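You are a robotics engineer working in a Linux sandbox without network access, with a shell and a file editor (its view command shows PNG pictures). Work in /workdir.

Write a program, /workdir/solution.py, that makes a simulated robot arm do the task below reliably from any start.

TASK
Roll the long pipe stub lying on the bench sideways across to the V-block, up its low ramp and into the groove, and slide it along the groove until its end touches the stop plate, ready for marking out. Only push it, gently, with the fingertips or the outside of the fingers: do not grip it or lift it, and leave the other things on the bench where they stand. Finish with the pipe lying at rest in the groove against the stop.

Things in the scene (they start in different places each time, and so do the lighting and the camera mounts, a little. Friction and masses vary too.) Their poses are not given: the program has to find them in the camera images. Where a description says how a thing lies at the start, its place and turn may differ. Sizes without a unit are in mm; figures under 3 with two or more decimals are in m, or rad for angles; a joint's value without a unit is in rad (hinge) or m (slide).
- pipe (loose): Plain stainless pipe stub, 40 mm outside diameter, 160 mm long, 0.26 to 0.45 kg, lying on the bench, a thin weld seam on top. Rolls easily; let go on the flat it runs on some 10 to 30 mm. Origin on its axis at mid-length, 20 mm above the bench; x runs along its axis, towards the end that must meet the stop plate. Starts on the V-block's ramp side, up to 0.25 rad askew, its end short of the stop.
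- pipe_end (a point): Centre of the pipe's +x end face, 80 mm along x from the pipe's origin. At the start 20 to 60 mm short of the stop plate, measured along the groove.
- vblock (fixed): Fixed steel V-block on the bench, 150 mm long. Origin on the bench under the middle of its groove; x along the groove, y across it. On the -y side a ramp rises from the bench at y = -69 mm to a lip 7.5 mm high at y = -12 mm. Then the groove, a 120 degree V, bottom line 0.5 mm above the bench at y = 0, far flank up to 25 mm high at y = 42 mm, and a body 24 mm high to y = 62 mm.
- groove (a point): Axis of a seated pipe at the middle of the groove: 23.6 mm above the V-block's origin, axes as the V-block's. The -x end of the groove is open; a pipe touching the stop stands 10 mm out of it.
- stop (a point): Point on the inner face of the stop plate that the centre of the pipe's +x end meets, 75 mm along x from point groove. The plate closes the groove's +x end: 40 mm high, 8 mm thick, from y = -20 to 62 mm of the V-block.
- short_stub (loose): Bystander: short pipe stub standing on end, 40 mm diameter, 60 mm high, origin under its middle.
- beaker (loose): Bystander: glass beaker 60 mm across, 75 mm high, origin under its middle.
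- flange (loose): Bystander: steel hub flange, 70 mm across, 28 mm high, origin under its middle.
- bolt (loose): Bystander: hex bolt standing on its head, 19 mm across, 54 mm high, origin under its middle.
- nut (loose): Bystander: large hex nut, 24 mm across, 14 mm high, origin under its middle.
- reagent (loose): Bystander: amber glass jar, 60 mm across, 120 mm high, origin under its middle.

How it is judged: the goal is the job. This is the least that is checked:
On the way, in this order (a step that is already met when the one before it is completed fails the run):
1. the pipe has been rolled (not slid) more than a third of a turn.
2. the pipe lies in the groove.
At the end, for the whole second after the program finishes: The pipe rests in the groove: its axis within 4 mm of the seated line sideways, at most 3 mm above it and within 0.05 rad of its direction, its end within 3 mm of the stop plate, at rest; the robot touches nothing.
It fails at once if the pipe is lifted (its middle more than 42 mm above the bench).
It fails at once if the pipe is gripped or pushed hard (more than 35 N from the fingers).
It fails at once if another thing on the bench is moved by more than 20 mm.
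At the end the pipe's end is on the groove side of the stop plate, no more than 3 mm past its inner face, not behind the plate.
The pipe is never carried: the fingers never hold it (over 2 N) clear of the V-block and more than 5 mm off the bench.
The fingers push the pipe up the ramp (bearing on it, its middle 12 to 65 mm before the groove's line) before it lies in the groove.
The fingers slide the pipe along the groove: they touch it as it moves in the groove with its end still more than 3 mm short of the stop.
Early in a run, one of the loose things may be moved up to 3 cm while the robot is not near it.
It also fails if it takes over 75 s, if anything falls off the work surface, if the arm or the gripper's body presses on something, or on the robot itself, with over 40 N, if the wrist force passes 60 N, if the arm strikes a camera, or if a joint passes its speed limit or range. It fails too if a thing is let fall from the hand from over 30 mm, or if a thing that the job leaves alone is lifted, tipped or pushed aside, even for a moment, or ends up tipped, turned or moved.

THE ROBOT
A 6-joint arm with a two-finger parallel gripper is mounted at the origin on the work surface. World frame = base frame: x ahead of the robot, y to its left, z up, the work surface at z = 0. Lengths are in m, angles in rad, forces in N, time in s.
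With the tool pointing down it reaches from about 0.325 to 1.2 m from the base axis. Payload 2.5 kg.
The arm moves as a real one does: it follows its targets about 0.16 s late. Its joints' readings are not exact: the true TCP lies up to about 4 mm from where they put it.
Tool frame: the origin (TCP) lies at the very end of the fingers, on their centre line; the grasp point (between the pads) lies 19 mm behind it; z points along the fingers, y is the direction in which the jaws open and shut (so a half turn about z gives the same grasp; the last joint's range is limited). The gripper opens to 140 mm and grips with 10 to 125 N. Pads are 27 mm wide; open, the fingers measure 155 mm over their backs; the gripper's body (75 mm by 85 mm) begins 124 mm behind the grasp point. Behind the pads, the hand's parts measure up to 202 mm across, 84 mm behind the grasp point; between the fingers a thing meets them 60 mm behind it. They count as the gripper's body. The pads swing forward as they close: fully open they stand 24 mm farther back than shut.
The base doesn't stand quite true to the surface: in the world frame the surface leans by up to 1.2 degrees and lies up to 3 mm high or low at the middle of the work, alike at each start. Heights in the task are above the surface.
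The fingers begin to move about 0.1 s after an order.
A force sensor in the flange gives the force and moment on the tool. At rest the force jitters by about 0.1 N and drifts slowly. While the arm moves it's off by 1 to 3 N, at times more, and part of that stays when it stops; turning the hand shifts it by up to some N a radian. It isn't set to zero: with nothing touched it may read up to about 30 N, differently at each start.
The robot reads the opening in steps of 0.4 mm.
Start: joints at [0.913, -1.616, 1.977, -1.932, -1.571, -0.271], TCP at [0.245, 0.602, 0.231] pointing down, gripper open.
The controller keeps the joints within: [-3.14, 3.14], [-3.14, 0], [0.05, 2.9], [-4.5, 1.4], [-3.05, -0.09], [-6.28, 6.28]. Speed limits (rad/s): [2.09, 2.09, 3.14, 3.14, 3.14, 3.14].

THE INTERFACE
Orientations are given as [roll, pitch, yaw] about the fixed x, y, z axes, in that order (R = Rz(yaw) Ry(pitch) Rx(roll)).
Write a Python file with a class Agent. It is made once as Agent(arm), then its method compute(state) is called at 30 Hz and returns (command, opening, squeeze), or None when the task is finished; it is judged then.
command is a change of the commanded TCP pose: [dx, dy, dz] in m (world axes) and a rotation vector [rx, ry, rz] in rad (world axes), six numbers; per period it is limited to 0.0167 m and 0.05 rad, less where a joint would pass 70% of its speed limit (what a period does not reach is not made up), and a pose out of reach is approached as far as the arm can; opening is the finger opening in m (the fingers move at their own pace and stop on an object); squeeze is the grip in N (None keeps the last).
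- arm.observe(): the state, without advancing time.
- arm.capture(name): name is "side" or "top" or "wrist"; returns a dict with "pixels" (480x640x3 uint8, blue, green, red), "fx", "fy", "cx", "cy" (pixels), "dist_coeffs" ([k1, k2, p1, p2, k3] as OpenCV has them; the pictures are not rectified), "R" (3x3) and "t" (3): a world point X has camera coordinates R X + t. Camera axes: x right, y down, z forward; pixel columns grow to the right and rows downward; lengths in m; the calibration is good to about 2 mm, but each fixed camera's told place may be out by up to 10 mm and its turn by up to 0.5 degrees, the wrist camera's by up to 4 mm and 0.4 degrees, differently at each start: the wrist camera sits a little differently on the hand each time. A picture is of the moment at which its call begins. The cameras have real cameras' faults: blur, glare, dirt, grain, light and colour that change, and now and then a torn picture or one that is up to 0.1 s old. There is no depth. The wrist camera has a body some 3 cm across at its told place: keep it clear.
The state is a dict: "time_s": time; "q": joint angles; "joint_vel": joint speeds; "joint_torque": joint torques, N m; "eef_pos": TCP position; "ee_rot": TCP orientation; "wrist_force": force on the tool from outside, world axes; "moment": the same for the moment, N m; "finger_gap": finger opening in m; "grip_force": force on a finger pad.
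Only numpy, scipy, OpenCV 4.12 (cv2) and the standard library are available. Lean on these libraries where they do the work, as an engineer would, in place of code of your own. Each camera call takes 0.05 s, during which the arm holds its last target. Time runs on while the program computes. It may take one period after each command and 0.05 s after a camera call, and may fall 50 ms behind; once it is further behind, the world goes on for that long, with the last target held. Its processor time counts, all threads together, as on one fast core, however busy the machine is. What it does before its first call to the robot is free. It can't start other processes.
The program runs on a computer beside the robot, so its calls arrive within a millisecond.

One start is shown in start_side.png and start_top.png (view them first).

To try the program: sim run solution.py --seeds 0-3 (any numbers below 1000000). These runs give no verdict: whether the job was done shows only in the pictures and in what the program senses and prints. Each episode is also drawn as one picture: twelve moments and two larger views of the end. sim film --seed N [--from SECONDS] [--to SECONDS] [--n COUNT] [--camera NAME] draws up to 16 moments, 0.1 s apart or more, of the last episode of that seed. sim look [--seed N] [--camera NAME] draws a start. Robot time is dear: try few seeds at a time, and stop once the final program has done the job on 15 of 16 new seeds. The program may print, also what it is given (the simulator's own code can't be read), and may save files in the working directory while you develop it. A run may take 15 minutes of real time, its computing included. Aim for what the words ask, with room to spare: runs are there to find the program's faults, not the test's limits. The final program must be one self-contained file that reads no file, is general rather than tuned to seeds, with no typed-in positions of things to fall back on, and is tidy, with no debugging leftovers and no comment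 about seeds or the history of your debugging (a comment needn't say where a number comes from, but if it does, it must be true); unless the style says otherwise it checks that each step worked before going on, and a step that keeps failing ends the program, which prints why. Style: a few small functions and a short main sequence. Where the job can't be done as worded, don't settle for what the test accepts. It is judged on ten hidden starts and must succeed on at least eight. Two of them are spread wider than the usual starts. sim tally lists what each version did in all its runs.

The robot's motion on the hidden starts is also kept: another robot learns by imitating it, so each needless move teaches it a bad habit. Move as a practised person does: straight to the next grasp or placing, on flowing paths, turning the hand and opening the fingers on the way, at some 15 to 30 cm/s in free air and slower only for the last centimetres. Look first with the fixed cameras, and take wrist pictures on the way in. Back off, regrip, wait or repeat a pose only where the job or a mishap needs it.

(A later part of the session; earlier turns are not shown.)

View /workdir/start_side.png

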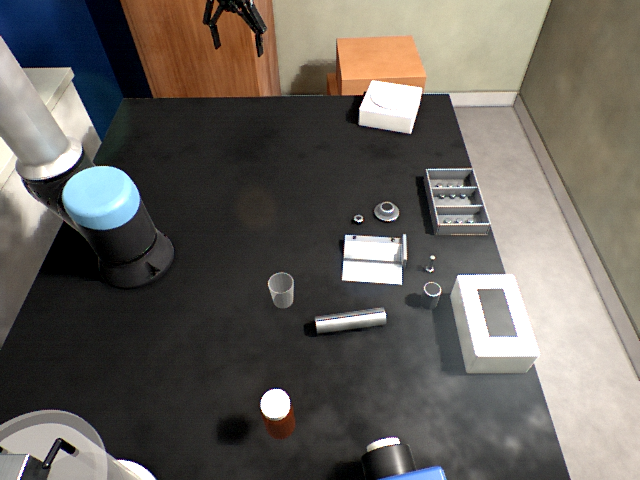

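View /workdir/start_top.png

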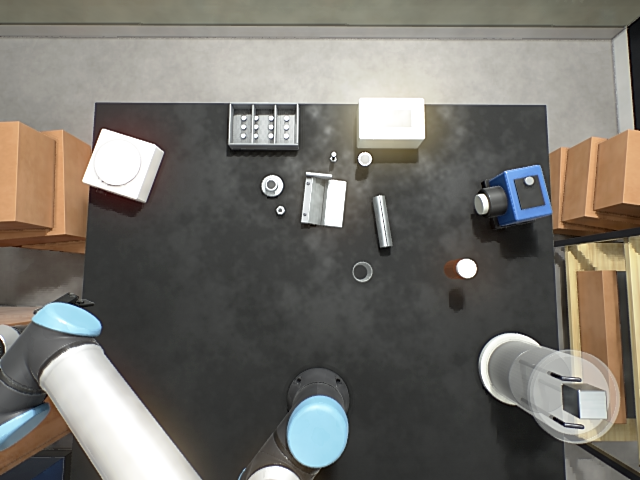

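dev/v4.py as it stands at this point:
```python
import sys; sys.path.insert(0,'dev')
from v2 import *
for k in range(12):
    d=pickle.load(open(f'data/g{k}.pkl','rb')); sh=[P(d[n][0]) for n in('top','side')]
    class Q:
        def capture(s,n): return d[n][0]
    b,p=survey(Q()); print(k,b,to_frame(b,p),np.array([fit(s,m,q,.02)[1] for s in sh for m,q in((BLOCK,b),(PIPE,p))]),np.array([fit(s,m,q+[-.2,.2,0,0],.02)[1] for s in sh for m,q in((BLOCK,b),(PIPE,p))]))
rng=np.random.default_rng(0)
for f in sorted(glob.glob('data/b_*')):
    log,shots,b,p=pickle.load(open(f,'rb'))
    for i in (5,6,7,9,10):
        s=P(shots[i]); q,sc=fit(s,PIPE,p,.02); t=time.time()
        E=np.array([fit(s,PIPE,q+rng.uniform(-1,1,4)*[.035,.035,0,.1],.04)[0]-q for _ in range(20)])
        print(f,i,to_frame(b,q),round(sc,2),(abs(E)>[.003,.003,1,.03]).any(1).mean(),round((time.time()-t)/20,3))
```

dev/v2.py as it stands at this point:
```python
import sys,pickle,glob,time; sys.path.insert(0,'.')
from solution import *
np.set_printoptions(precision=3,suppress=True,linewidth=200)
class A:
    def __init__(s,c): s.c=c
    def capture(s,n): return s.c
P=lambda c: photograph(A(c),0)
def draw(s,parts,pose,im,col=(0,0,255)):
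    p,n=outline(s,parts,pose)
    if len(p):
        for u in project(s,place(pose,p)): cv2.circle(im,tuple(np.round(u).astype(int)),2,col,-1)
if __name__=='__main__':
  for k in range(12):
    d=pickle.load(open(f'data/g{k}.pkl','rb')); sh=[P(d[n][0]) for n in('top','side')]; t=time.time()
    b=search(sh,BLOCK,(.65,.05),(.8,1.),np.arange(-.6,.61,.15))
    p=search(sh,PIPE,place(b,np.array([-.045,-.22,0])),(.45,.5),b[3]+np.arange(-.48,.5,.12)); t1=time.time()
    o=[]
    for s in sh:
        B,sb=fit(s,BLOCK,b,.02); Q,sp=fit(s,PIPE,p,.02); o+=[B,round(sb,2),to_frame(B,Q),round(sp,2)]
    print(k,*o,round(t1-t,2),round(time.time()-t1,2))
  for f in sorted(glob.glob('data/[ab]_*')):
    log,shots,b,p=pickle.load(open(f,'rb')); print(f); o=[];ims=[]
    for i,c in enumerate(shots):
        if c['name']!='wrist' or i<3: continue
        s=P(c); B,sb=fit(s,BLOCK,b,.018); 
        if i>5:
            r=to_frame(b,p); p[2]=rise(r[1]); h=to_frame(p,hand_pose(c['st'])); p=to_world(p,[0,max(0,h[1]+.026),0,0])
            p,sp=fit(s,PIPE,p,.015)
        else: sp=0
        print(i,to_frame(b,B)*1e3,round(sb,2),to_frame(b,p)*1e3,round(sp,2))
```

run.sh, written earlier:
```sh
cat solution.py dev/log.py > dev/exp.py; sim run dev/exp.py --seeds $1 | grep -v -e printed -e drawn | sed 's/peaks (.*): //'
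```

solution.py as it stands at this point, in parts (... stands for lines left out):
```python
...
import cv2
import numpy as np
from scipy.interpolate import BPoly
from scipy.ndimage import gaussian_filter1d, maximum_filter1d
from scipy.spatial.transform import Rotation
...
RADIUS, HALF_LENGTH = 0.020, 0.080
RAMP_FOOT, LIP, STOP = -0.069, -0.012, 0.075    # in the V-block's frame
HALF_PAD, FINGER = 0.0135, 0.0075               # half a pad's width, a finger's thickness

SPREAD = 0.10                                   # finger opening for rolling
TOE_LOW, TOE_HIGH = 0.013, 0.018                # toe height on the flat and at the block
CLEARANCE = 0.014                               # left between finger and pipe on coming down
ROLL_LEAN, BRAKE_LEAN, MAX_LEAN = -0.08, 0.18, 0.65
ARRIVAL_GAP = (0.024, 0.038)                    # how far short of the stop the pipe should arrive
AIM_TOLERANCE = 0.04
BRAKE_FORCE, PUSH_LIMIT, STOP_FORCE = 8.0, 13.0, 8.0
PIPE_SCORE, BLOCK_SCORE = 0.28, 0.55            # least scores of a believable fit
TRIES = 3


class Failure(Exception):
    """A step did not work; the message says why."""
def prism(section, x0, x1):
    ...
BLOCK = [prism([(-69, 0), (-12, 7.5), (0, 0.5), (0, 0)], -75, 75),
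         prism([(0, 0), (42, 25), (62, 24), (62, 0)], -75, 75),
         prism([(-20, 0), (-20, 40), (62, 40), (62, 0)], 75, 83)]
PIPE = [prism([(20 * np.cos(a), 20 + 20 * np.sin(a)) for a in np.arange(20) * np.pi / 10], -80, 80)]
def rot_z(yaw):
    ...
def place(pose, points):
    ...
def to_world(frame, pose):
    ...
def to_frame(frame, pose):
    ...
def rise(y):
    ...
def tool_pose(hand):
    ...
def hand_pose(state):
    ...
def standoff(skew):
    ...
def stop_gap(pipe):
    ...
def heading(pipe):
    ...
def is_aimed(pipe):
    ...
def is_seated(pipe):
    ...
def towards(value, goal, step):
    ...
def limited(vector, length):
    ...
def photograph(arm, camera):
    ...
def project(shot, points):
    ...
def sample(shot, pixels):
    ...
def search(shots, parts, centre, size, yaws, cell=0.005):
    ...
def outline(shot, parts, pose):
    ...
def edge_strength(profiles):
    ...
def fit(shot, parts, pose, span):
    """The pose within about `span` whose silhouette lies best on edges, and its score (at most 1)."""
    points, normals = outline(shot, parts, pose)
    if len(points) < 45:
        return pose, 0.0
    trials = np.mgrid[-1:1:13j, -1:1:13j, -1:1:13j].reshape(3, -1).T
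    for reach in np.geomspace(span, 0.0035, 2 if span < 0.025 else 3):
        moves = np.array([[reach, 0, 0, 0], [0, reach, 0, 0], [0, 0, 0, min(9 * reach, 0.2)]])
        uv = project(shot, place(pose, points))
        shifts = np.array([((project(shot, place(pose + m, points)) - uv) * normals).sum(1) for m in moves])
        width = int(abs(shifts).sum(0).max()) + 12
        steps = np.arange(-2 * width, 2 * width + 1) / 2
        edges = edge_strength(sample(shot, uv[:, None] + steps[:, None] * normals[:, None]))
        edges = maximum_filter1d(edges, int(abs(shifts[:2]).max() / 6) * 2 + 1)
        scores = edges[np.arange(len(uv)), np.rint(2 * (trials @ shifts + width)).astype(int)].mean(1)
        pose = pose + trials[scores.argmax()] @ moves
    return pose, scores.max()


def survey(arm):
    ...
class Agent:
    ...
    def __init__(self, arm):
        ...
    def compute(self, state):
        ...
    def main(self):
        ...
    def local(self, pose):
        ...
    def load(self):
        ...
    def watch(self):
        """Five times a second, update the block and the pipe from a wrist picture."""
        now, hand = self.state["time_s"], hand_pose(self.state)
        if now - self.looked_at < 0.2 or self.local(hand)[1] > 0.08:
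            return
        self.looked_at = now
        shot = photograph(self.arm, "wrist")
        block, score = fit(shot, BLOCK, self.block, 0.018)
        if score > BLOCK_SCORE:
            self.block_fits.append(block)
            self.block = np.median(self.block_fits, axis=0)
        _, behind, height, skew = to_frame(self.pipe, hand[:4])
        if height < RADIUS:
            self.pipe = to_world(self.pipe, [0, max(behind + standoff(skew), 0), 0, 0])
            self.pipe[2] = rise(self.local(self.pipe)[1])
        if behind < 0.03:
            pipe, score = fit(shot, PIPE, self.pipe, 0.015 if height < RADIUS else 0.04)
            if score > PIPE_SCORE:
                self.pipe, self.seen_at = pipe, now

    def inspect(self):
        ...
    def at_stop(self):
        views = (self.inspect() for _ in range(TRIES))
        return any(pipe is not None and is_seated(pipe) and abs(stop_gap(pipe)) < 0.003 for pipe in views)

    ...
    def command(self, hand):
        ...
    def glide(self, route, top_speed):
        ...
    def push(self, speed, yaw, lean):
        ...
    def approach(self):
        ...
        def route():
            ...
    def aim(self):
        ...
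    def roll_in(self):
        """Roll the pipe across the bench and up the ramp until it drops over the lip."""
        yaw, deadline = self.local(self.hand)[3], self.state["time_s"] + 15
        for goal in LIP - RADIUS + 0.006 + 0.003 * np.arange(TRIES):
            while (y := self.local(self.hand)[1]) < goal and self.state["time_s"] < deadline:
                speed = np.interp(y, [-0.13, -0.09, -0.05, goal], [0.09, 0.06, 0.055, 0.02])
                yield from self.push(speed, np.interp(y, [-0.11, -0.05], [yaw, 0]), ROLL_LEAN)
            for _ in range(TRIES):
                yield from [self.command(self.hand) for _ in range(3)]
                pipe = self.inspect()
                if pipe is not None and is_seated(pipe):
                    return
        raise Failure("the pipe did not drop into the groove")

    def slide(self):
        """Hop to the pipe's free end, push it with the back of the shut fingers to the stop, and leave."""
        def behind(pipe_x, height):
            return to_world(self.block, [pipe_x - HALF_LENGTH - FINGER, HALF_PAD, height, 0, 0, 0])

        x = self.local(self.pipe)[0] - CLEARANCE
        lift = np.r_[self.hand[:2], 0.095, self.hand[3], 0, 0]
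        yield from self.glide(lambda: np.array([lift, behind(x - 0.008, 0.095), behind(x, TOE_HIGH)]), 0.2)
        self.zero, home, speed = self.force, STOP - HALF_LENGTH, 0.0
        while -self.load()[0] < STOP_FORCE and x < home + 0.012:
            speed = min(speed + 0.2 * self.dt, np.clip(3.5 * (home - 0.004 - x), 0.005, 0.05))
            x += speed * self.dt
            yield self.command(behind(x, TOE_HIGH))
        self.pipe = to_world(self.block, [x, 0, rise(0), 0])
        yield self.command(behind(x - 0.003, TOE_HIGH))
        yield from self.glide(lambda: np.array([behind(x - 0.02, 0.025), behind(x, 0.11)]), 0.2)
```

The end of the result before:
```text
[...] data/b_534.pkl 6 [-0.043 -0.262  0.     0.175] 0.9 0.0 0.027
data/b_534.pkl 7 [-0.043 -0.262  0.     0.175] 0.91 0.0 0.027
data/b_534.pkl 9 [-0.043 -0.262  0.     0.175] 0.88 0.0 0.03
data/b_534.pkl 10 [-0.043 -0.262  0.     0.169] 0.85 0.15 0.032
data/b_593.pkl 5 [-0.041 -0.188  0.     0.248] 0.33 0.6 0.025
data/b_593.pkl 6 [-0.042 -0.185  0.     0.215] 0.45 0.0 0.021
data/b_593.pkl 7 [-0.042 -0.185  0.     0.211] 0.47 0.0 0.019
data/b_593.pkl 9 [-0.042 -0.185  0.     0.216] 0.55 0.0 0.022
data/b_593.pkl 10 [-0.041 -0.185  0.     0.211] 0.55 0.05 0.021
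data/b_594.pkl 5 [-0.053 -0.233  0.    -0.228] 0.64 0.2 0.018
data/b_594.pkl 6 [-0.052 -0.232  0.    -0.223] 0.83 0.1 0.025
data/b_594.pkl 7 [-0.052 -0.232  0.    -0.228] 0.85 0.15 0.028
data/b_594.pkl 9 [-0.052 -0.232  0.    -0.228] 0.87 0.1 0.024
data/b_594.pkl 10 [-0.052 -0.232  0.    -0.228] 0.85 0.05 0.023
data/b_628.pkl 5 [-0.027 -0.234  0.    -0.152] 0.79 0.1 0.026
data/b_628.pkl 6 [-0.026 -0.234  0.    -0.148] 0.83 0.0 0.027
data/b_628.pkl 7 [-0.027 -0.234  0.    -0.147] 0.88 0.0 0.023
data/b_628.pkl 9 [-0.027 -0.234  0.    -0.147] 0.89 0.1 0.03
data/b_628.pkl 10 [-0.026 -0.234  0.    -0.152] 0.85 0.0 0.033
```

```bash
cd /workdir; python3 - <<'E'
s=open('solution.py').read()
s=s.replace('''        pose = pose + trials[scores.argmax()] @ moves
    return pose, scores.max()''','''        candidates = pose + trials @ moves
        pose = candidates[scores.argmax()]
    return candidates[scores > scores.max() - 0.015].mean(0), scores.max()''')
s=s.replace('''            pipe, score = fit(shot, PIPE, self.pipe, 0.015 if height < RADIUS else 0.04)
''','''            spans = [0.015] if height < RADIUS else [0.015, 0.04]
            pipe, score = max((fit(shot, PIPE, self.pipe, span) for span in spans), key=lambda f: f[1])
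''')
open('solution.py','w').write(s)
E
OMP_NUM_THREADS=1 python3 dev/v4.py | head -12; sh dev/run.sh 5,9
```

```text
0 [ 0.6    0.173  0.    -0.157] [-0.032 -0.18   0.     0.111] [0.954 0.942 0.987 0.958] [0.059 0.131 0.105 0.297]
1 [0.596 0.084 0.    0.133] [-0.049 -0.227  0.    -0.044] [0.978 0.95  0.98  0.959] [0.095 0.077 0.12  0.118]
2 [ 0.63   0.055  0.    -0.126] [-0.04  -0.232  0.    -0.163] [0.989 0.965 0.992 0.988] [0.063 0.112 0.427 0.507]
3 [ 0.522  0.181  0.    -0.126] [-0.042 -0.199  0.    -0.217] [0.983 0.993 0.969 0.988] [0.408 0.337 0.234 0.327]
4 [ 0.547 -0.03   0.     0.027] [-0.058 -0.226  0.    -0.163] [0.969 0.992 0.933 0.977] [0.15  0.163 0.184 0.219]
5 [ 0.594  0.085  0.    -0.072] [-0.057 -0.233  0.    -0.228] [0.966 0.977 0.94  0.991] [0.065 0.102 0.226 0.391]
6 [0.545 0.073 0.    0.093] [-0.034 -0.231  0.    -0.079] [0.996 0.986 0.991 0.982] [0.126 0.133 0.111 0.097]
7 [ 0.619  0.048  0.    -0.034] [-0.029 -0.207  0.    -0.087] [0.995 0.988 0.987 0.99 ] [0.396 0.402 0.177 0.222]
8 [ 0.598  0.108  0.    -0.077] [-0.051 -0.183  0.     0.166] [0.951 0.987 0.926 0.971] [0.099 0.132 0.111 0.106]
9 [0.584 0.111 0.    0.085] [-0.036 -0.178  0.     0.21 ] [0.959 0.978 0.972 0.98 ] [0.316 0.35  0.123 0.223]
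10 [ 0.533  0.018  0.    -0.106] [-0.044 -0.259  0.     0.17 ] [0.986 0.956 0.982 0.921] [0.165 0.23  0.164 0.381]
11 [ 0.564  0.059  0.    -0.139] [-0.055 -0.178  0.    -0.174] [0.847 0.85  0.974 0.994] [0.032 0.037 0.059 0.109]
seed 5: ran (20.18 s)
  {'wrist_N': 16.87, 'joint_speed': 0.31}
    0.0 approach [ -57. -233.    0. -236.] lean -0.00 peak 0.0
    4.0 aim [ -58. -232.    0. -224.] lean 0.19 peak 0.0
    5.2 roll_in [ -57. -223.    0.  -86.] lean 0.29 peak 9.8
      inspect [-44.8   0.1   3.6  -0.3]
    8.8 slide [-45.   0.   4.   2.] lean -0.08 peak 15.5
      inspect [ 2.5 -0.7  3.6  2.5]
      inspect [ 1.4 -1.3  3.6  7.9]
      inspect [ 0.9 -0.4  3.6  1.4]
      inspect [ 2.  -0.5  3.6  2. ]
      inspect [-0.1 -1.4  3.6  8.6]
      inspect [ 1.9 -0.3  3.6  4.2]
      inspect [ 3.  -0.5  3.6  1.4]
      inspect [ 2.  -1.3  3.6  5.2]
      inspect [ 0.5 -0.4  3.6  1.9]
    Stopped: the pipe does not end up in the groove against the stop
    18.7 end [ 2. -0.  4. -1.] lean 0.00 peak 14.1
    data/r_593_84.pkl 15
seed 9: ran (14.17 s)
  {'wrist_N': 13.89, 'joint_speed': 0.27}
    0.0 approach [ -35. -178.    0.  217.] lean 0.00 peak 0.0
    3.9 aim [ -39. -179.    0.  206.] lean 0.19 peak 0.0
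    5.9 roll_in [ -39. -161.    0.    7.] lean 0.25 peak 11.8
      inspect [-38.4   0.5   3.6  -5.2]
    8.7 slide [-39.   0.   4.  -4.] lean -0.08 peak 12.8
      inspect [ 2.6 -1.3  3.6 -2.3]
      inspect [ 2.8 -1.8  3.6  5.4]
      inspect [-5.1 -1.7  3.6  2.5]
    Done: the pipe lies in the groove against the stop.
    12.7 end [-3. -2.  4.  0.] lean 0.00 peak 13.1
    data/r_583_111.pkl 13
2 run
```

```bash
cd /workdir; cat > dev/r.py <<'E'
import sys; sys.path.insert(0,'dev')
from v2 import *
np.set_printoptions(precision=1,suppress=True,linewidth=200)
log,shots,bf=pickle.load(open(sys.argv[1],'rb')); t0,t1,k=map(float,sys.argv[2:5])
B=log[-1]['block']
print(np.array([to_frame(B,b) for b in bf])[:,[0,1,3]].T*1e3)
for l in [l for l in log if t0<=l['t']<=t1][::int(k)]:
    print('%.2f'%l['t'],l['ph'],to_frame(B,l['hand'])*1e3,(to_frame(B,hand_pose(l['st']))*1e3)[:3],(to_frame(B,l['pipe'])*1e3)[[0,1,3]],l['load'])
E
python3 dev/r.py data/r_593_84.pkl 2.5 13 3; python3 - <<'E'
import sys; sys.path.insert(0,'dev')
from v2 import *
ims=[]
for f,idx in (('data/r_593_84.pkl',(-9,-7)),('data/r_583_111.pkl',(-4,-2))):
    log,shots,bf=pickle.load(open(f,'rb')); B=log[-1]['block']; row=[]
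    for i in idx:
        s=P(shots[i]); im=s['pixels'].copy(); b,sc=fit(s,BLOCK,B,.008); p,sp=fit(s,PIPE,to_world(b,[-.005 if i!=-4 else -.04,0,.0036,0]),.018)
        print(to_frame(B,b),sc,to_frame(b,p),sp); draw(s,BLOCK,b,im,(0,255,0)); draw(s,PIPE,p,im); row.append(im)
    ims.append(np.hstack(row))
cv2.imwrite('pics/x.png',np.vstack(ims))
E
```

View /workdir/pics/x.png

```text
[[ -6.8   0.9   0.8   0.8   1.2   0.9  -0.    0.    1.4  -0.7  -0.5  -0.5  -0.4  -0.6  -0.6]
 [  2.2  -0.3  -0.2  -0.2  -0.2  -1.9   0.1   0.6   9.6  -3.1  -3.9  -0.    0.4   0.6   0.4]
 [  0.   -2.2  -2.2  -0.2  -4.4   0.2   2.7  -3.9 -60.2  25.8  19.7   2.7   2.    0.    2.6]]
2.50 approach [-123.7  -68.   224.7 -122.6   17.2  106.4] [-142.1  -11.7  233.1] [ -63.9 -231.2 -235.6] [ 1.1 -8.4 -0.7]
2.65 approach [-111.9 -107.3  216.5 -117.8   23.1  104.9] [-127.8  -53.2  226.7] [ -63.9 -231.2 -235.6] [  2.8 -10.4  -0.8]
2.75 approach [-104.7 -133.4  209.6 -113.8   28.   103.9] [-120.6  -76.2  222.7] [ -63.9 -231.2 -235.6] [ 1.4 -7.2 -1.3]
2.90 approach [ -94.8 -172.   196.6 -107.7   37.6  102.7] [-108.5 -117.4  213.3] [ -63.9 -231.2 -235.6] [ 2.7 -9.3 -2.1]
3.00 approach [ -89.  -197.   185.4 -103.9   45.9  102. ] [-101.7 -142.1  206.3] [ -63.9 -231.2 -235.6] [ 2.7 -8.9 -0.5]
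3.15 approach [ -81.9 -231.9  163.3  -99.1   62.6  101. ] [ -92.3 -180.3  192.2] [ -63.9 -231.2 -235.6] [ 1.6 -9.9 -1. ]
3.30 approach [ -73.8 -262.   132.9  -82.6   86.   100.4] [ -83.9 -218.6  170.9] [ -58.1 -234.  -222.1] [ 2.8 -9.7  0.4]
3.40 approach [ -70.7 -275.2  107.9  -76.   105.3  100.2] [ -79.5 -238.1  156.4] [ -58.1 -234.  -222.1] [ 1.2 -8.2 -0. ]
3.55 approach [ -68.7 -282.3   70.8  -70.8  134.4  100. ] [ -72.6 -265.7  121.9] [ -58.  -233.1 -228.4] [  2.2 -10.   -2.3]
3.65 approach [ -68.1 -281.8   50.8  -69.3  150.1  100. ] [ -69.4 -275.9   98.4] [ -57.8 -232.5 -223.1] [ 1.6 -8.3 -2.1]
3.80 approach [ -67.6 -278.1   27.7  -67.8  168.3  100. ] [ -68.5 -281.    63.8] [ -57.8 -232.5 -223.1] [ 2.2 -9.6 -1.8]
3.95 approach [ -67.4 -274.8   13.9  -66.9  179.3  100. ] [ -67.8 -279.    35.8] [ -57.6 -232.5 -225.4] [ 1.6 -8.2 -3.3]
4.05 aim [ -67.2 -274.    13.   -66.1  197.9  100. ] [ -67.5 -277.2   24.8] [ -57.6 -232.5 -225.4] [ 0.3 -0.4  0.4]
4.20 aim [ -66.3 -269.9   13.   -66.1  235.5  100. ] [ -67.5 -274.7   15.1] [ -57.6 -232.5 -225.4] [-1.1 -0.5 -0.5]
4.30 aim [ -65.6 -267.    13.   -67.1  258.4  100. ] [ -66.9 -272.7   13.6] [ -57.8 -232.5 -224.3] [-1.5 -0.6  0.1]
4.45 aim [ -64.6 -262.6   13.   -67.1  296.7  100. ] [ -66.  -268.6   13. ] [ -57.8 -232.5 -224.3] [-0.6  0.1  0.5]
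4.60 aim [ -63.7 -258.2   13.   -68.8  326.1  100. ] [ -64.8 -264.4   13.2] [ -58.2 -232.3 -225.8] [-1.4 -1.9  2.6]
4.70 aim [ -63.1 -255.2   13.   -68.8  331.2  100. ] [ -63.9 -262.    13.5] [ -58.2 -232.3 -225.8] [-1.7 -4.9  5.8]
4.85 aim [ -62.1 -251.3   13.   -64.5  328.5  100. ] [ -62.5 -257.7   13.9] [ -57.  -229.4 -189.3] [-1.7 -5.1  7.1]
4.95 aim [ -61.6 -249.2   13.   -63.1  323.4  100. ] [ -61.8 -255.    14. ] [ -56.5 -226.  -135.3] [-1.7 -5.6  7.7]
5.10 aim [ -60.7 -246.    13.   -63.1  316.4  100. ] [ -60.9 -251.5   14. ] [ -56.5 -226.  -135.3] [-0.8 -5.   7.7]
5.25 roll_in [ -59.9 -242.1   13.   -63.1  244.3  100. ] [ -60. -248.   14.] [ -56.5 -223.   -87.2] [-0.8 -5.8  8.1]
5.35 roll_in [ -59.8 -243.8   13.   -63.1  184.3  100. ] [ -59.7 -246.2   13.9] [ -56.5 -223.   -87.2] [-2.7 -8.7 12.6]
5.50 roll_in [ -59.1 -238.8   13.   -63.1   94.3  100. ] [ -59.3 -244.5   13.5] [ -56.3 -220.2  -61. ] [-1.2 -5.5  5.9]
5.60 roll_in [ -58.3 -229.9   13.   -63.1   34.3  100. ] [ -59.5 -242.5   12.8] [ -56.3 -217.8  -65.6] [-0.  -3.9  2.4]
5.75 roll_in [ -57.2 -216.4   13.   -63.1  -55.7  100. ] [ -58.8 -234.5   12.7] [ -56.3 -217.8  -65.6] [-1.2 -3.4  2.6]
5.90 roll_in [ -56.1 -203.    13.   -63.1  -80.   100. ] [ -57.7 -220.7   12.4] [ -55.4 -205.4  -62.8] [-1.1 -2.5  1.9]
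6.00 roll_in [ -55.4 -194.    13.   -63.1  -80.   100. ] [ -56.8 -213.    12.8] [ -55.4 -205.4  -62.8] [-1.  -3.5  0.7]
6.15 roll_in [ -54.2 -180.5   13.   -63.1  -80.   100. ] [ -55.8 -199.2   13. ] [ -54.3 -187.2  -78.6] [-1.  -1.9  0.1]
6.25 roll_in [ -53.5 -171.6   13.   -63.1  -80.   100. ] [ -54.9 -190.1   13. ] [ -52.7 -166.8  -67. ] [-1.3 -2.5 -0. ]
6.40 roll_in [ -52.5 -158.1   13.   -63.1  -80.   100. ] [ -53.8 -177.1   13.1] [ -52.7 -166.8  -67. ] [-1.3 -2.4 -0.2]
6.55 roll_in [ -51.6 -144.6   13.   -63.1  -80.   100. ] [ -52.7 -162.6   13.1] [ -51.8 -148.1  -63.5] [-1.1 -2.1 -0.1]
6.65 roll_in [ -51.  -135.7   13.   -63.1  -80.   100. ] [ -52.1 -154.5   13.1] [ -51.8 -148.1  -63.5] [ 0.  -2.6  0.7]
6.80 roll_in [ -50.1 -122.3   13.   -63.1  -80.   100. ] [ -51.3 -140.7   13. ] [ -50.3 -128.   -63.8] [-1.3 -2.5  0.2]
6.90 roll_in [ -49.6 -114.1   13.   -62.2  -80.   100. ] [ -50.7 -131.7   13. ] [ -49.2 -109.2  -62.3] [-1.2 -2.2 -0.9]
7.05 roll_in [ -48.9 -102.8   13.   -57.   -80.   100. ] [ -49.9 -119.2   13. ] [ -49.2 -109.2  -62.3] [-0.9 -2.7  0.1]
7.20 roll_in [-48.2 -92.8  13.  -50.9 -80.  100. ] [ -49.1 -106.7   13. ] [-47.7 -89.8 -60.5] [-1.9 -1.7  0.5]
7.30 roll_in [-47.8 -86.7  13.2 -41.  -80.  100. ] [ -48.6 -100.3   13. ] [-47.7 -89.8 -60.5] [-1.2 -4.   1.1]
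7.45 roll_in [-47.4 -77.8  14.  -32.8 -80.  100. ] [-47.9 -90.3  13.2] [-47.3 -75.7 -46.5] [-1.6 -3.4  1.1]
7.55 roll_in [-47.1 -72.   14.5 -25.7 -80.  100. ] [-47.3 -84.6  13.8] [-46.6 -62.8 -52.8] [-1.5 -6.5  3.1]
7.70 roll_in [-46.6 -63.4  15.3 -16.8 -80.  100. ] [-47.  -75.9  14.4] [-46.6 -62.8 -52.8] [-1.4 -7.1  2.4]
7.85 roll_in [-46.5 -55.   16.   -9.9 -80.  100. ] [-46.5 -66.6  15.2] [-46.  -49.9  -2.3] [-0.7 -5.3  1.5]
7.95 roll_in [-46.4 -49.4  16.5  -1.3 -80.  100. ] [-46.2 -61.6  15.7] [-46.  -49.9  -2.3] [-0.8 -6.6  2.8]
8.10 roll_in [-46.2 -41.9  17.2  -0.1 -80.  100. ] [-46.2 -52.8  16.4] [-46.2 -44.1 -27.8] [-1.  -4.4  2. ]
8.20 roll_in [-46.1 -37.8  17.5   0.  -80.  100. ] [-45.9 -47.6  16.9] [-45.3 -21.6   6.4] [-1.3 -6.   2.3]
8.35 roll_in [-45.9 -32.6  18.    0.  -80.  100. ] [-45.8 -40.7  17.5] [-45.3 -21.6   6.4] [-0.6 -6.1  2.8]
8.50 roll_in [-45.9 -28.5  18.    0.  -80.  100. ] [-45.7 -34.6  18. ] [-45.7 -15.9   4. ] [-0.7 -3.3  1.2]
8.60 roll_in [-45.8 -26.3  18.    0.  -80.  100. ] [-45.9 -31.6  17.9] [-45.7 -15.9   4. ] [-0.9 -1.8  0.7]
8.75 roll_in [-45.8 -25.6  18.    0.  -80.  100. ] [-45.9 -27.6  18. ] [-45.6  -5.    8.8] [-0.7 -2.2  0.5]
8.90 slide [-46.1 -25.5  24.5   0.  -73.2  91.5] [-45.8 -26.   18. ] [-45.4   0.2   2.3] [-1.2 -2.5  0.7]
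9.00 slide [-47.9 -24.8  35.4   0.  -61.9  77.4] [-46.2 -25.7  19.8] [-45.4   0.2   2.3] [-1.4 -2.7 -0.9]
9.10 slide [-54.3 -22.5  50.9   0.  -45.5  56.8] [-46.9 -25.2  25.8] [-45.4   0.2   2.3] [-1.9 -2.5 -0.6]
9.20 slide [-67.3 -17.8  65.2   0.  -29.1  36.4] [-49.9 -24.1  37.4] [-45.4   0.2   2.3] [-0.6 -2.4 -0. ]
9.30 slide [-84.2 -11.6  73.6  -0.  -17.   21.2] [-57.6 -21.2  51.8] [-45.4   0.2   2.3] [-0.3 -2.4  0.9]
9.40 slide [-102.8   -4.8   75.6    0.    -8.7   10.9] [-70.6 -16.3  64.4] [-45.4   0.2   2.3] [ 0.3 -1.2  0.4]
9.50 slide [-120.9    2.1   71.1    0.    -3.7    4.6] [-87.1 -10.2  71.9] [-45.4   0.2   2.3] [-0.6 -2.   0.5]
9.60 slide [-136.     8.    59.6    0.    -1.     1.3] [-104.9   -3.6   73.1] [-45.4   0.2   2.3] [-0.7 -2.6  2. ]
9.70 slide [-144.3   11.6   44.8    0.    -0.2    0.2] [-121.7    2.8   67.5] [-45.4   0.2   2.3] [-0.9 -1.1  2.2]
9.80 slide [-147.    13.    31.7    0.    -0.     0. ] [-134.9    8.    56.2] [-45.4   0.2   2.3] [-1.4 -2.3  1.1]
9.90 slide [-147.2   13.5   22.3    0.    -0.     0. ] [-142.5   11.1   43. ] [-45.4   0.2   2.3] [-1.9 -0.7  0.8]
10.00 slide [-146.9   13.5   18.     0.     0.     0. ] [-145.8   12.6   31.3] [-45.4   0.2   2.3] [-1.8 -1.3  0.2]
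10.10 slide [-145.5   13.5   18.     0.     0.     0. ] [-146.7   13.2   23.1] [-45.4   0.2   2.3] [ 0.5  0.3 -0.2]
10.20 slide [-142.2   13.5   18.     0.     0.     0. ] [-146.5   13.4   19.5] [-45.4   0.2   2.3] [ 0.7  0.3 -0.2]
10.30 slide [-137.3   13.5   18.     0.     0.     0. ] [-144.6   13.5   18.4] [-45.4   0.2   2.3] [ 0.7 -0.1 -0.7]
10.40 slide [-132.3   13.5   18.     0.     0.     0. ] [-141.    13.5   18.1] [-45.4   0.2   2.3] [ 0.1 -0.  -0. ]
10.50 slide [-127.3   13.5   18.     0.     0.     0. ] [-136.5   13.5   18. ] [-45.4   0.2   2.3] [ 0.4  1.2 -0.3]
10.60 slide [-122.3   13.5   18.     0.     0.     0. ] [-132.    13.5   17.9] [-45.4   0.2   2.3] [-3.4  0.4  1.5]
10.70 slide [-117.3   13.5   18.     0.     0.     0. ] [-127.1   13.5   17.8] [-45.4   0.2   2.3] [-3.7  0.6  2.1]
10.80 slide [-112.3   13.5   18.     0.     0.     0. ] [-122.1   13.6   17.8] [-45.4   0.2   2.3] [-3.4  1.2  2.5]
10.90 slide [-107.5   13.5   18.     0.     0.     0. ] [-117.1   13.6   17.8] [-45.4   0.2   2.3] [-4.2  0.9  2.3]
11.00 slide [-104.1   13.5   18.     0.     0.     0. ] [-112.2   13.6   17.8] [-45.4   0.2   2.3] [-3.6  1.4  1.9]
11.10 slide [-101.7   13.5   18.     0.     0.     0. ] [-107.8   13.6   17.8] [-45.4   0.2   2.3] [-3.3  2.   2.4]
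11.20 slide [-100.1   13.5   18.     0.     0.     0. ] [-104.6   13.6   17.8] [-45.4   0.2   2.3] [-3.5  1.6  2.7]
11.30 slide [-99.   13.5  18.    0.    0.    0. ] [-102.3   13.6   17.8] [-45.4   0.2   2.3] [-4.1  2.2  2.7]
11.40 slide [-98.2  13.5  18.    0.    0.    0. ] [-100.6   13.6   17.8] [-45.4   0.2   2.3] [-4.2  2.2  2.4]
11.50 slide [-97.7  13.5  18.    0.    0.    0. ] [-99.5  13.6  17.7] [-45.4   0.2   2.3] [-4.6  1.9  2.8]
11.60 slide [-97.2  13.5  18.    0.    0.    0. ] [-98.7  13.7  17.8] [-45.4   0.2   2.3] [-4.4  2.3  3. ]
11.70 slide [-96.7  13.5  18.    0.    0.    0. ] [-98.1  13.6  17.8] [-45.4   0.2   2.3] [-4.4  2.4  3.5]
11.80 slide [-96.2  13.5  18.    0.    0.    0. ] [-97.6  13.7  17.8] [-45.4   0.2   2.3] [-5.3  1.6  3.2]
11.90 slide [-95.7  13.5  18.    0.    0.    0. ] [-97.   13.6  17.8] [-45.4   0.2   2.3] [-5.   1.5  2.9]
12.00 slide [-95.2  13.5  18.    0.    0.    0. ] [-96.6  13.7  17.8] [-45.4   0.2   2.3] [-4.5  1.8  3.1]
12.10 slide [-94.7  13.5  18.    0.    0.    0. ] [-96.   13.6  17.8] [-45.4   0.2   2.3] [-4.2  2.   2.8]
12.20 slide [-94.2  13.5  18.    0.    0.    0. ] [-95.6  13.7  17.8] [-45.4   0.2   2.3] [-4.1  1.9  2.9]
12.30 slide [-93.7  13.5  18.    0.    0.    0. ] [-95.1  13.7  17.8] [-45.4   0.2   2.3] [-4.5  2.   2.9]
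12.40 slide [-96.3  13.5  18.    0.    0.    0. ] [-94.8  13.6  17.7] [-5.8 -0.   0. ] [-9.1  1.2  6.8]
12.50 slide [-99.5  13.5  20.4   0.    0.    0. ] [-95.1  13.6  17.6] [-5.8 -0.   0. ] [-6.   1.2  3.9]
12.60 slide [-103.3   13.5   29.5   -0.     0.     0. ] [-96.9  13.5  18.8] [-5.8 -0.   0. ] [ 0.5 -0.2  0.1]
12.70 slide [-104.1   13.5   45.5    0.     0.     0. ] [-100.4   13.5   23.2] [-5.8 -0.   0. ] [ 0.9 -0.2 -1.6]
12.80 slide [-102.1   13.5   65.3    0.     0.     0. ] [-103.    13.5   33.6] [-5.8 -0.   0. ] [ 0.8 -0.2 -0.9]
12.90 slide [-99.2  13.5  82.7   0.    0.    0. ] [-102.9   13.5   49.5] [-5.8 -0.   0. ] [ 0.6  0.2 -2. ]
13.00 slide [-96.5  13.5  96.1   0.    0.    0. ] [-100.9   13.5   67.3] [-5.8 -0.   0. ] [-0.4 -0.7 -1.1]
[ 0.001  0.001  0.    -0.006] 0.78191966 [ 0.002 -0.001  0.004  0.002] 0.5420177
[ 0.001  0.     0.    -0.003] 0.77176386 [ 0.001 -0.     0.004  0.001] 0.53398204
[-0.     0.     0.     0.001] 0.687535 [-0.038  0.     0.004 -0.004] 0.4357299
[ 0.002  0.     0.    -0.003] 0.73988986 [-0.007 -0.002  0.004  0.004] 0.47679985
```

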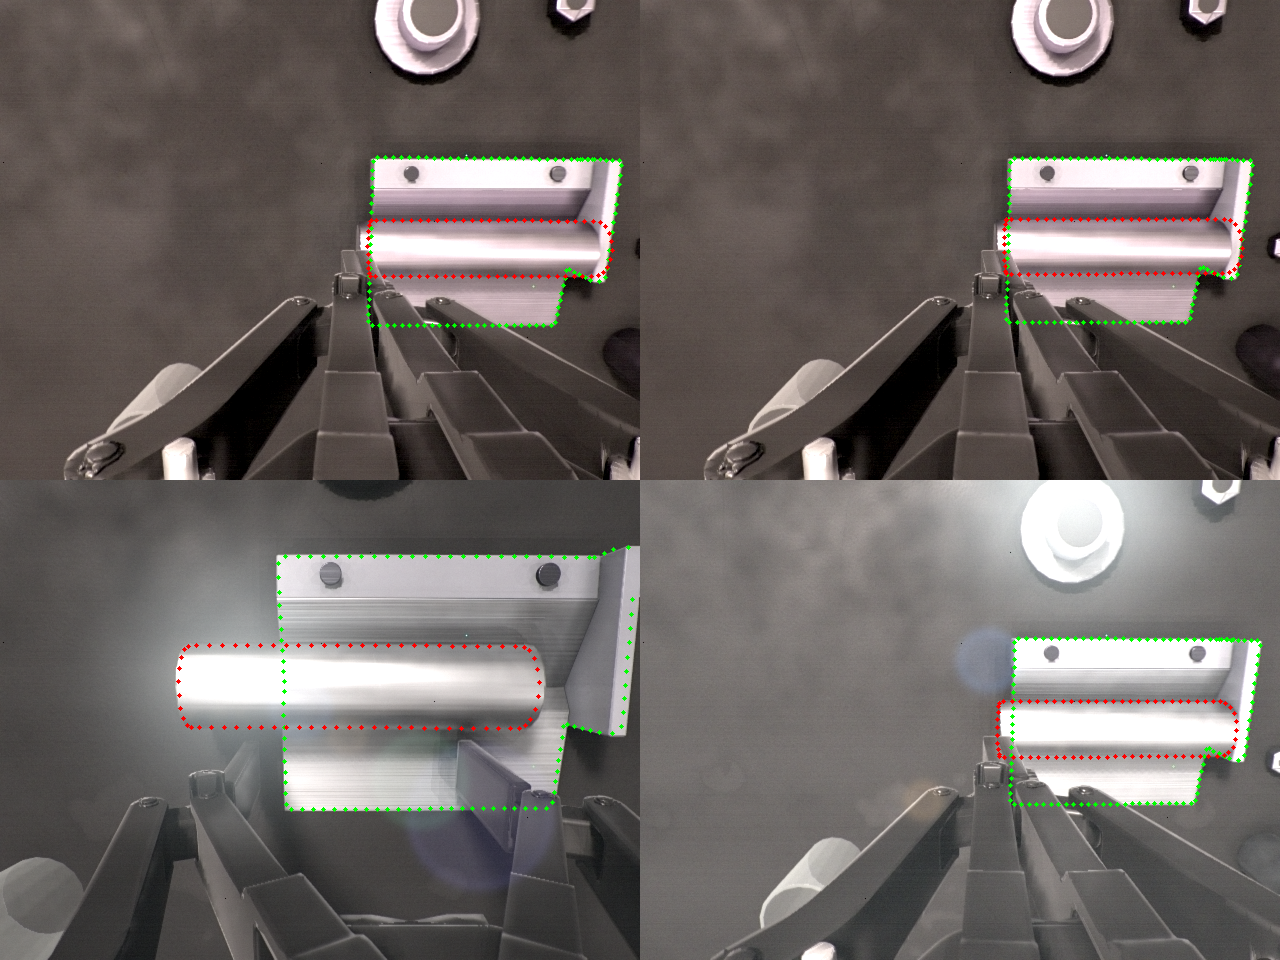

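```bash
cd /workdir; python3 - <<'E'
s=open('solution.py').read()
s=s.replace("STOP_FORCE = 8.0, 13.0, 8.0","STOP_FORCE = 8.0, 13.0, 10.0")
s=s.replace("ROLL_LEAN, BRAKE_LEAN, MAX_LEAN = -0.08,","ROLL_LEAN, BRAKE_LEAN, MAX_LEAN = -0.10,")
s=s.replace('''        block, score = fit(shot, BLOCK, self.block, 0.018)
        if score > BLOCK_SCORE:
            self.block_fits.append(block)
            self.block = np.median(self.block_fits, axis=0)
''','''        if self.local(self.pipe)[1] < RAMP_FOOT - 2 * RADIUS:
            block, score = fit(shot, BLOCK, self.block, 0.018)
            if score > BLOCK_SCORE:
                self.block_fits.append(block)
                self.block = np.median(self.block_fits, axis=0)
''')
s=s.replace('''[0.09, 0.06, 0.055, 0.02])
''','''[0.09, 0.06, 0.055, 0.025])
                speed = min(speed, np.interp(self.hand[4], [0, BRAKE_LEAN], [0.09, 0.025]))
''')
s=s.replace("abs(stop_gap(pipe)) < 0.003","stop_gap(pipe) < 0.0025")
s=s.replace('''        yield from self.glide(lambda: np.array([behind(x - 0.02, 0.025), behind(x, 0.11)]), 0.2)
''','''        lookout = to_world(self.block, [-0.05, -0.01, 0.11, 0, 0, 0])
        yield from self.glide(lambda: np.array([behind(x - 0.015, 0.03), behind(x - 0.01, 0.08), lookout]), 0.2)
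''')
s=s.replace("(home - 0.004 - x), 0.005,","(home - 0.004 - x), 0.006,")
open('solution.py','w').write(s)
s=open('dev/log.py').read()
s=s.replace("            _pk.dump","""            sl=[l for l in s.log if l['ph']=='slide']; m=max(sl,key=lambda l:-l['load'][0]) if sl else None
            if m: print('stop contact',round(s.local(hand_pose(m['st']))[0]*1e3+92.5,1),m['load'].round(1))
            _pk.dump""")
open('dev/log.py','w').write(s)
E
sh dev/run.sh 0-4,10
```

```text
seed 0: ran (17.82 s, 0.06 s of it while the program computed)
  {'wrist_N': 16.24, 'joint_speed': 0.29}
    0.0 approach [ -32. -179.    0.  114.] lean 0.00 peak 0.0
    3.7 aim [ -29. -185.    0.  115.] lean 0.20 peak 0.0
    5.2 roll_in [ -28. -177.    0.   40.] lean 0.28 peak 12.6
      inspect [-32.2 -12.2   3.6  -1. ]
      inspect [-35.1   2.3   3.6   0.8]
    8.2 slide [-32.   4.   4.   1.] lean -0.10 peak 10.5
      inspect [-8.8 -1.3  3.6  4.7]
      inspect [-8.  -1.3  3.6  0.6]
      inspect None
      inspect [-8.5 -1.2  3.6  2.6]
      inspect [-7.9 -1.4  3.6  0.5]
      inspect [ 3.  -0.7  3.6 -9.5]
    Done: the pipe lies in the groove against the stop.
    16.4 end [ 6.  0.  4. -8.] lean 0.00 peak 16.0
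    data/r_600_173.pkl 3
    stop contact -0.4 [-12.8  -1.    9.4]
seed 1: ran (14.37 s)
  {'wrist_N': 16.17, 'joint_speed': 0.29}
    0.0 approach [ -49. -227.    0.  -43.] lean -0.00 peak 0.0
    4.1 roll_in [ -51. -228.    0.  -45.] lean -0.10 peak 0.0
      inspect [-43.7  -8.5   3.6   0. ]
      inspect [-43.9   1.5   3.6  -1.2]
    7.9 slide [-45.   1.   4.   2.] lean -0.10 peak 3.2
      inspect [-6.1  0.1  3.6 -1.5]
    Done: the pipe lies in the groove against the stop.
    13.0 end [-6. -0.  4. -0.] lean 0.00 peak 15.5
    data/r_595_84.pkl 8
    stop contact 2.1 [-12.7  -1.    8.8]
seed 2: ran (15.52 s, 0.07 s of it while the program computed)
  {'wrist_N': 13.87, 'joint_speed': 0.36}
    0.0 approach [ -42. -199.    0. -216.] lean 0.00 peak 0.0
    3.7 aim [ -41. -199.    0. -219.] lean 0.19 peak 0.0
    7.4 roll_in [ -37. -130.    0.   -7.] lean 0.36 peak 11.7
      inspect [-36.6 -10.4   3.6  -8.9]
      inspect [-35.2   0.5   3.6 -13.4]
    10.2 slide [-36.   0.   4.  -8.] lean -0.10 peak 9.4
      inspect [-7.3 -0.6  3.6 -0.8]
    Done: the pipe lies in the groove against the stop.
    14.2 end [-8. -1.  4.  2.] lean 0.00 peak 14.1
    data/r_521_181.pkl 7
    stop contact -3.7 [-11.9   0.9   7.5]
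seed 3: ran (15.88 s, 0.1 s of it while the program computed)
  {'wrist_N': 16.51, 'joint_speed': 0.34}
    0.0 approach [ -58. -226.    0. -163.] lean -0.00 peak 0.0
    4.5 aim [ -58. -226.    0. -168.] lean 0.19 peak 0.0
    6.1 roll_in [ -54. -200.    0.  -62.] lean 0.46 peak 6.8
      inspect [-46.   -8.9   3.6  -0.7]
      inspect [-45.7   1.1   3.6   2.1]
    9.8 slide [-47.   2.   4.   4.] lean -0.10 peak 10.8
      inspect [-7.8 -0.2  3.6  0.3]
      inspect [-7.6 -0.1  3.6  2. ]
      inspect [-7.3 -0.2  3.6  2.6]
    Done: the pipe lies in the groove against the stop.
    14.4 end [-6.  1.  4.  5.] lean 0.00 peak 16.0
    data/r_547_-29.pkl 8
    stop contact -0.7 [-13.3  -0.    8.7]
seed 4: ran (15.57 s)
  {'wrist_N': 15.89, 'joint_speed': 0.29}
    0.0 approach [ -40. -232.    0. -156.] lean 0.00 peak 0.0
    4.2 aim [ -41. -233.    0. -156.] lean 0.19 peak 0.0
    5.9 roll_in [ -40. -205.    0.   -0.] lean 0.39 peak 9.0
      inspect [-38.3  -5.5   3.6  19.9]
      inspect [-38.1  -1.5   3.6   8.6]
    9.6 slide [-38.  -1.   4.   8.] lean -0.10 peak 12.5
      inspect [ 1.5 -0.5  3.6  1.7]
    Done: the pipe lies in the groove against the stop.
    14.2 end [ 1.  0.  4. -2.] lean 0.00 peak 17.0
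    data/r_629_55.pkl 7
    stop contact -0.0 [-12.9   0.9  11.1]
seed 10: ran (16.52 s, 0.05 s of it while the program computed)
  {'wrist_N': 16.34, 'joint_speed': 0.34}
    0.0 approach [ -44. -258.    0.  173.] lean 0.00 peak 0.0
    4.4 aim [ -45. -257.    0.  169.] lean 0.19 peak 0.0
    6.0 roll_in [ -45. -237.    0.   21.] lean 0.41 peak 8.4
      inspect [-42.9  -3.1   3.6   6. ]
    9.9 slide [-43.  -3.   4.   4.] lean -0.10 peak 12.1
      inspect [-4.2  8.6  3.6 -0.2]
      inspect [ 3.8 -0.4  3.6  2.9]
    Done: the pipe lies in the groove against the stop.
    15.1 end [ 4. -0.  4. -1.] lean 0.00 peak 15.7
    data/r_533_17.pkl 8
    stop contact 2.9 [-12.7  -0.9   9. ]
6 run
```

```bash
cd /workdir; python3 dev/r.py data/r_521_181.pkl 3.7 10.3 4; python3 - <<'E'
import sys; sys.path.insert(0,'dev')
from v2 import *
ims=[]
for f in ['600_173','595_84','521_181','547_-29','629_55','533_17']:
    log,shots,bf=pickle.load(open(f'data/r_{f}.pkl','rb')); B=log[-1]['block']
    s=P(shots[-1]); im=s['pixels'].copy(); b,sc=fit(s,BLOCK,B,.008); p,sp=fit(s,PIPE,to_world(b,[-.005,0,.0036,0]),.018)
    print(to_frame(B,b)*1e3,sc,to_frame(b,p)*1e3,sp); draw(s,BLOCK,b,im,(0,255,0)); draw(s,PIPE,p,im); ims.append(np.hstack([s['pixels'][60:330,240:],im[60:330,240:]]))
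cv2.imwrite('pics/x.png',np.vstack([np.hstack(ims[i:i+2]) for i in(0,2,4)]))
E
```

View /workdir/pics/x.png

```text
[[ 2.6  0.5 -0.1  0.1 -0.1 -0.6 -2.2]
 [12.1 -1.5 -0.4  1.6  1.1 -2.3 -0.3]
 [ 6.2 -2.1 -3.2 -6.3  0.   3.2  1.8]]
3.73 aim [ -51.6 -243.3   13.    -1.   205.9  100. ] [ -52.6 -246.2   17.4] [ -41.4 -198.5 -220.3] [-0.1 -0.3  0.9]
3.91 aim [ -50.4 -238.    13.    -1.   246.3  100. ] [ -51.8 -243.5   13.5] [ -41.5 -198.8 -216.2] [-0.  -0.   1.9]
4.09 aim [ -49.1 -232.7   13.    -1.   287.8  100. ] [ -50.6 -238.6   13. ] [ -41.6 -199.8 -204.2] [1.1 0.2 1.1]
4.28 aim [ -47.8 -227.3   13.    -1.   327.9  100. ] [ -49.2 -233.2   13. ] [ -41.6 -199.7 -210.3] [0.5 0.7 1.6]
4.41 aim [ -46.9 -223.4   13.    -1.   356.2  100. ] [ -48.3 -229.5   13. ] [ -41.5 -198.9 -206.7] [ 0.  -1.1  2.9]
4.59 aim [ -45.7 -218.1   13.    -1.   395.5  100. ] [ -47.1 -224.2   13. ] [ -41.5 -198.9 -206.7] [0.2 0.2 1.4]
4.78 aim [ -44.5 -212.7   13.    -1.   427.9  100. ] [ -45.8 -218.9   13.1] [ -39.8 -191.4 -213.3] [ 1.2 -0.9  2. ]
4.96 aim [ -43.4 -207.3   13.    -1.   451.9  100. ] [ -44.3 -213.5   13.3] [ -38.9 -185.2 -205.9] [-0.5 -2.2  4.3]
5.14 aim [ -42.4 -201.9   13.    -1.   464.8  100. ] [ -43.  -208.    13.5] [ -38.5 -179.8 -177.7] [ 0.1 -3.2  5.9]
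5.28 aim [ -41.8 -197.9   13.    -1.   467.6  100. ] [ -42.1 -204.3   13.5] [ -40.9 -183.  -275.8] [ 0.5 -3.1  6.8]
5.46 aim [ -41.  -192.4   13.    -1.   472.6  100. ] [ -41.3 -199.    13.5] [ -40.9 -183.  -275.8] [ 0.3 -3.2  6.3]
5.64 aim [ -40.6 -186.9   13.    -1.   478.2  100. ] [ -40.6 -193.5   13.5] [ -40.8 -179.8 -173.8] [ 0.5 -2.8  6.7]
5.83 aim [ -40.5 -184.2   13.    -1.   462.7  100. ] [ -40.  -188.    13.6] [ -40.3 -175.3 -107.8] [-0.5 -5.1 10.4]
6.01 aim [ -40.5 -182.1   13.    -1.   443.   100. ] [ -39.8 -184.9   13.6] [ -39.8 -168.7 -151. ] [-0.1 -4.8  9.4]
6.14 aim [ -40.4 -179.7   13.    -1.   433.4  100. ] [ -39.8 -183.3   13.6] [ -38.9 -164.8 -159.1] [ 0.4 -4.8  8.7]
6.33 aim [ -40.1 -176.3   13.    -1.   421.   100. ] [ -39.8 -180.5   13.6] [ -38.9 -164.8 -159.1] [ 0.7 -5.3  8.3]
6.51 aim [ -39.8 -172.3   13.    -1.   412.4  100. ] [ -39.5 -177.1   13.6] [ -39.5 -163.4 -170. ] [-0.7 -5.1  8.1]
6.69 aim [ -39.5 -167.8   13.    -1.   406.3  100. ] [ -39.3 -173.1   13.5] [ -39.6 -160.2 -157.1] [-0.  -4.6  7.2]
6.88 aim [ -39.2 -163.3   13.    -1.   400.5  100. ] [ -39.  -168.5   13.5] [ -39.3 -155.4 -151.4] [ 0.4 -4.   8.4]
7.01 aim [ -39.  -160.4   13.    -1.   394.2  100. ] [ -38.8 -165.3   13.5] [ -38.1 -148.  -162.8] [-0.  -4.8  8.4]
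7.19 aim [ -38.6 -156.4   13.    -1.   385.7  100. ] [ -38.5 -161.3   13.5] [ -38.1 -148.  -162.8] [-0.3 -4.4  8.5]
7.38 aim [ -38.3 -152.    13.    -1.   378.9  100. ] [ -38.2 -157.3   13.5] [ -38.2 -144.  -149.5] [-0.6 -4.   7.8]
7.56 roll_in [ -37.9 -148.4   13.    -1.   287.5  100. ] [ -37.8 -153.    13.5] [ -36.7 -129.5   -7.8] [-0.1 -4.2  8.1]
7.74 roll_in [ -37.7 -144.1   13.    -1.   177.5  100. ] [ -37.8 -148.9   13. ] [ -36.9 -131.6   -9.3] [ 0.9 -3.8  5.6]
7.88 roll_in [ -37.5 -139.4   13.    -1.    97.5  100. ] [ -38.1 -145.9   12.6] [ -36.3 -135.6   -5.2] [-0.2 -1.   1.6]
8.06 roll_in [ -37.1 -128.    13.    -1.   -12.5  100. ] [ -37.7 -140.1   12.7] [ -36.3 -135.6   -5.2] [-0.2 -0.4  3.2]
8.24 roll_in [ -36.5 -112.7   13.    -1.  -100.   100. ] [ -37.4 -129.6   12.6] [ -35.7 -121.5  -20. ] [-0.1 -0.1  1.1]
8.43 roll_in [ -36.2  -99.2   13.     0.  -100.   100. ] [ -36.7 -114.7   12.7] [ -35.6 -107.    -2.2] [ 1.3 -1.1  0.7]
8.61 roll_in [ -36.   -87.5   13.1    0.  -100.   100. ] [ -36.1 -100.7   13. ] [-35.7 -90.9  -5.3] [ 0.7 -1.4  0.9]
8.74 roll_in [ -35.9  -79.6   13.8    0.  -100.   100. ] [-36.  -92.2  13.1] [-36.2 -74.5  -8.5] [ 1.2 -0.3  0.1]
8.93 roll_in [ -35.9  -68.9   14.8    0.  -100.   100. ] [-35.7 -81.4  13.9] [-36.2 -74.5  -8.5] [ 0.4 -2.7  1.7]
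9.11 roll_in [ -35.9  -58.5   15.7    0.  -100.   100. ] [-35.8 -70.7  14.7] [-36.  -63.5  -1.7] [-0.2 -3.1  2.1]
9.29 roll_in [ -35.9  -48.3   16.6    0.  -100.   100. ] [-35.8 -59.9  15.7] [-36.  -50.2  -3.8] [ 0.6 -1.9  1.6]
9.47 roll_in [ -35.9  -39.4   17.4    0.  -100.   100. ] [-35.8 -49.4  16.6] [-35.7 -36.    2.9] [ 0.6 -1.4  1.8]
9.61 roll_in [ -35.9  -34.1   17.8    0.  -100.   100. ] [-35.7 -43.   17.2] [-35.7 -20.9   2.5] [ 0.5 -2.6  1.9]
9.79 roll_in [ -35.8  -28.2   18.     0.  -100.   100. ] [-35.7 -35.5  17.8] [-35.7 -20.9   2.5] [ 0.1 -2.7  1.9]
9.97 roll_in [ -35.9  -25.    18.     0.  -100.   100. ] [-35.7 -29.2  18.1] [-36.4 -17.8  -0.2] [ 0.7 -2.1  1.3]
10.16 roll_in [ -35.9  -25.    18.     0.  -100.   100. ] [-35.8 -25.6  18.1] [-37.5 -10.7  -3.7] [ 0.5 -0.1  0.7]
[3.063 1.049 0.    1.75 ] 0.5966093 [  2.057  -0.723   3.6   -11.25 ] 0.29980636
[ 0.14  -0.215  0.     1.05 ] 0.7699893 [-5.964  0.128  3.6   -3.5  ] 0.5989011
[-0.242 -0.425  0.     2.333] 0.75436634 [-7.428 -0.522  3.6    1.575] 0.5082954
[1.298 0.724 0.    2.1  ] 0.7891078 [-7.226 -0.144  3.6    1.75 ] 0.62020075
[-0.071  0.551  0.    -3.5  ] 0.8640813 [-5.144 -0.329  3.6    4.846] 0.52866155
[ 0.131  0.416  0.    -3.6  ] 0.8799972 [ 3.918 -0.471  3.6    0.677] 0.46825975
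```

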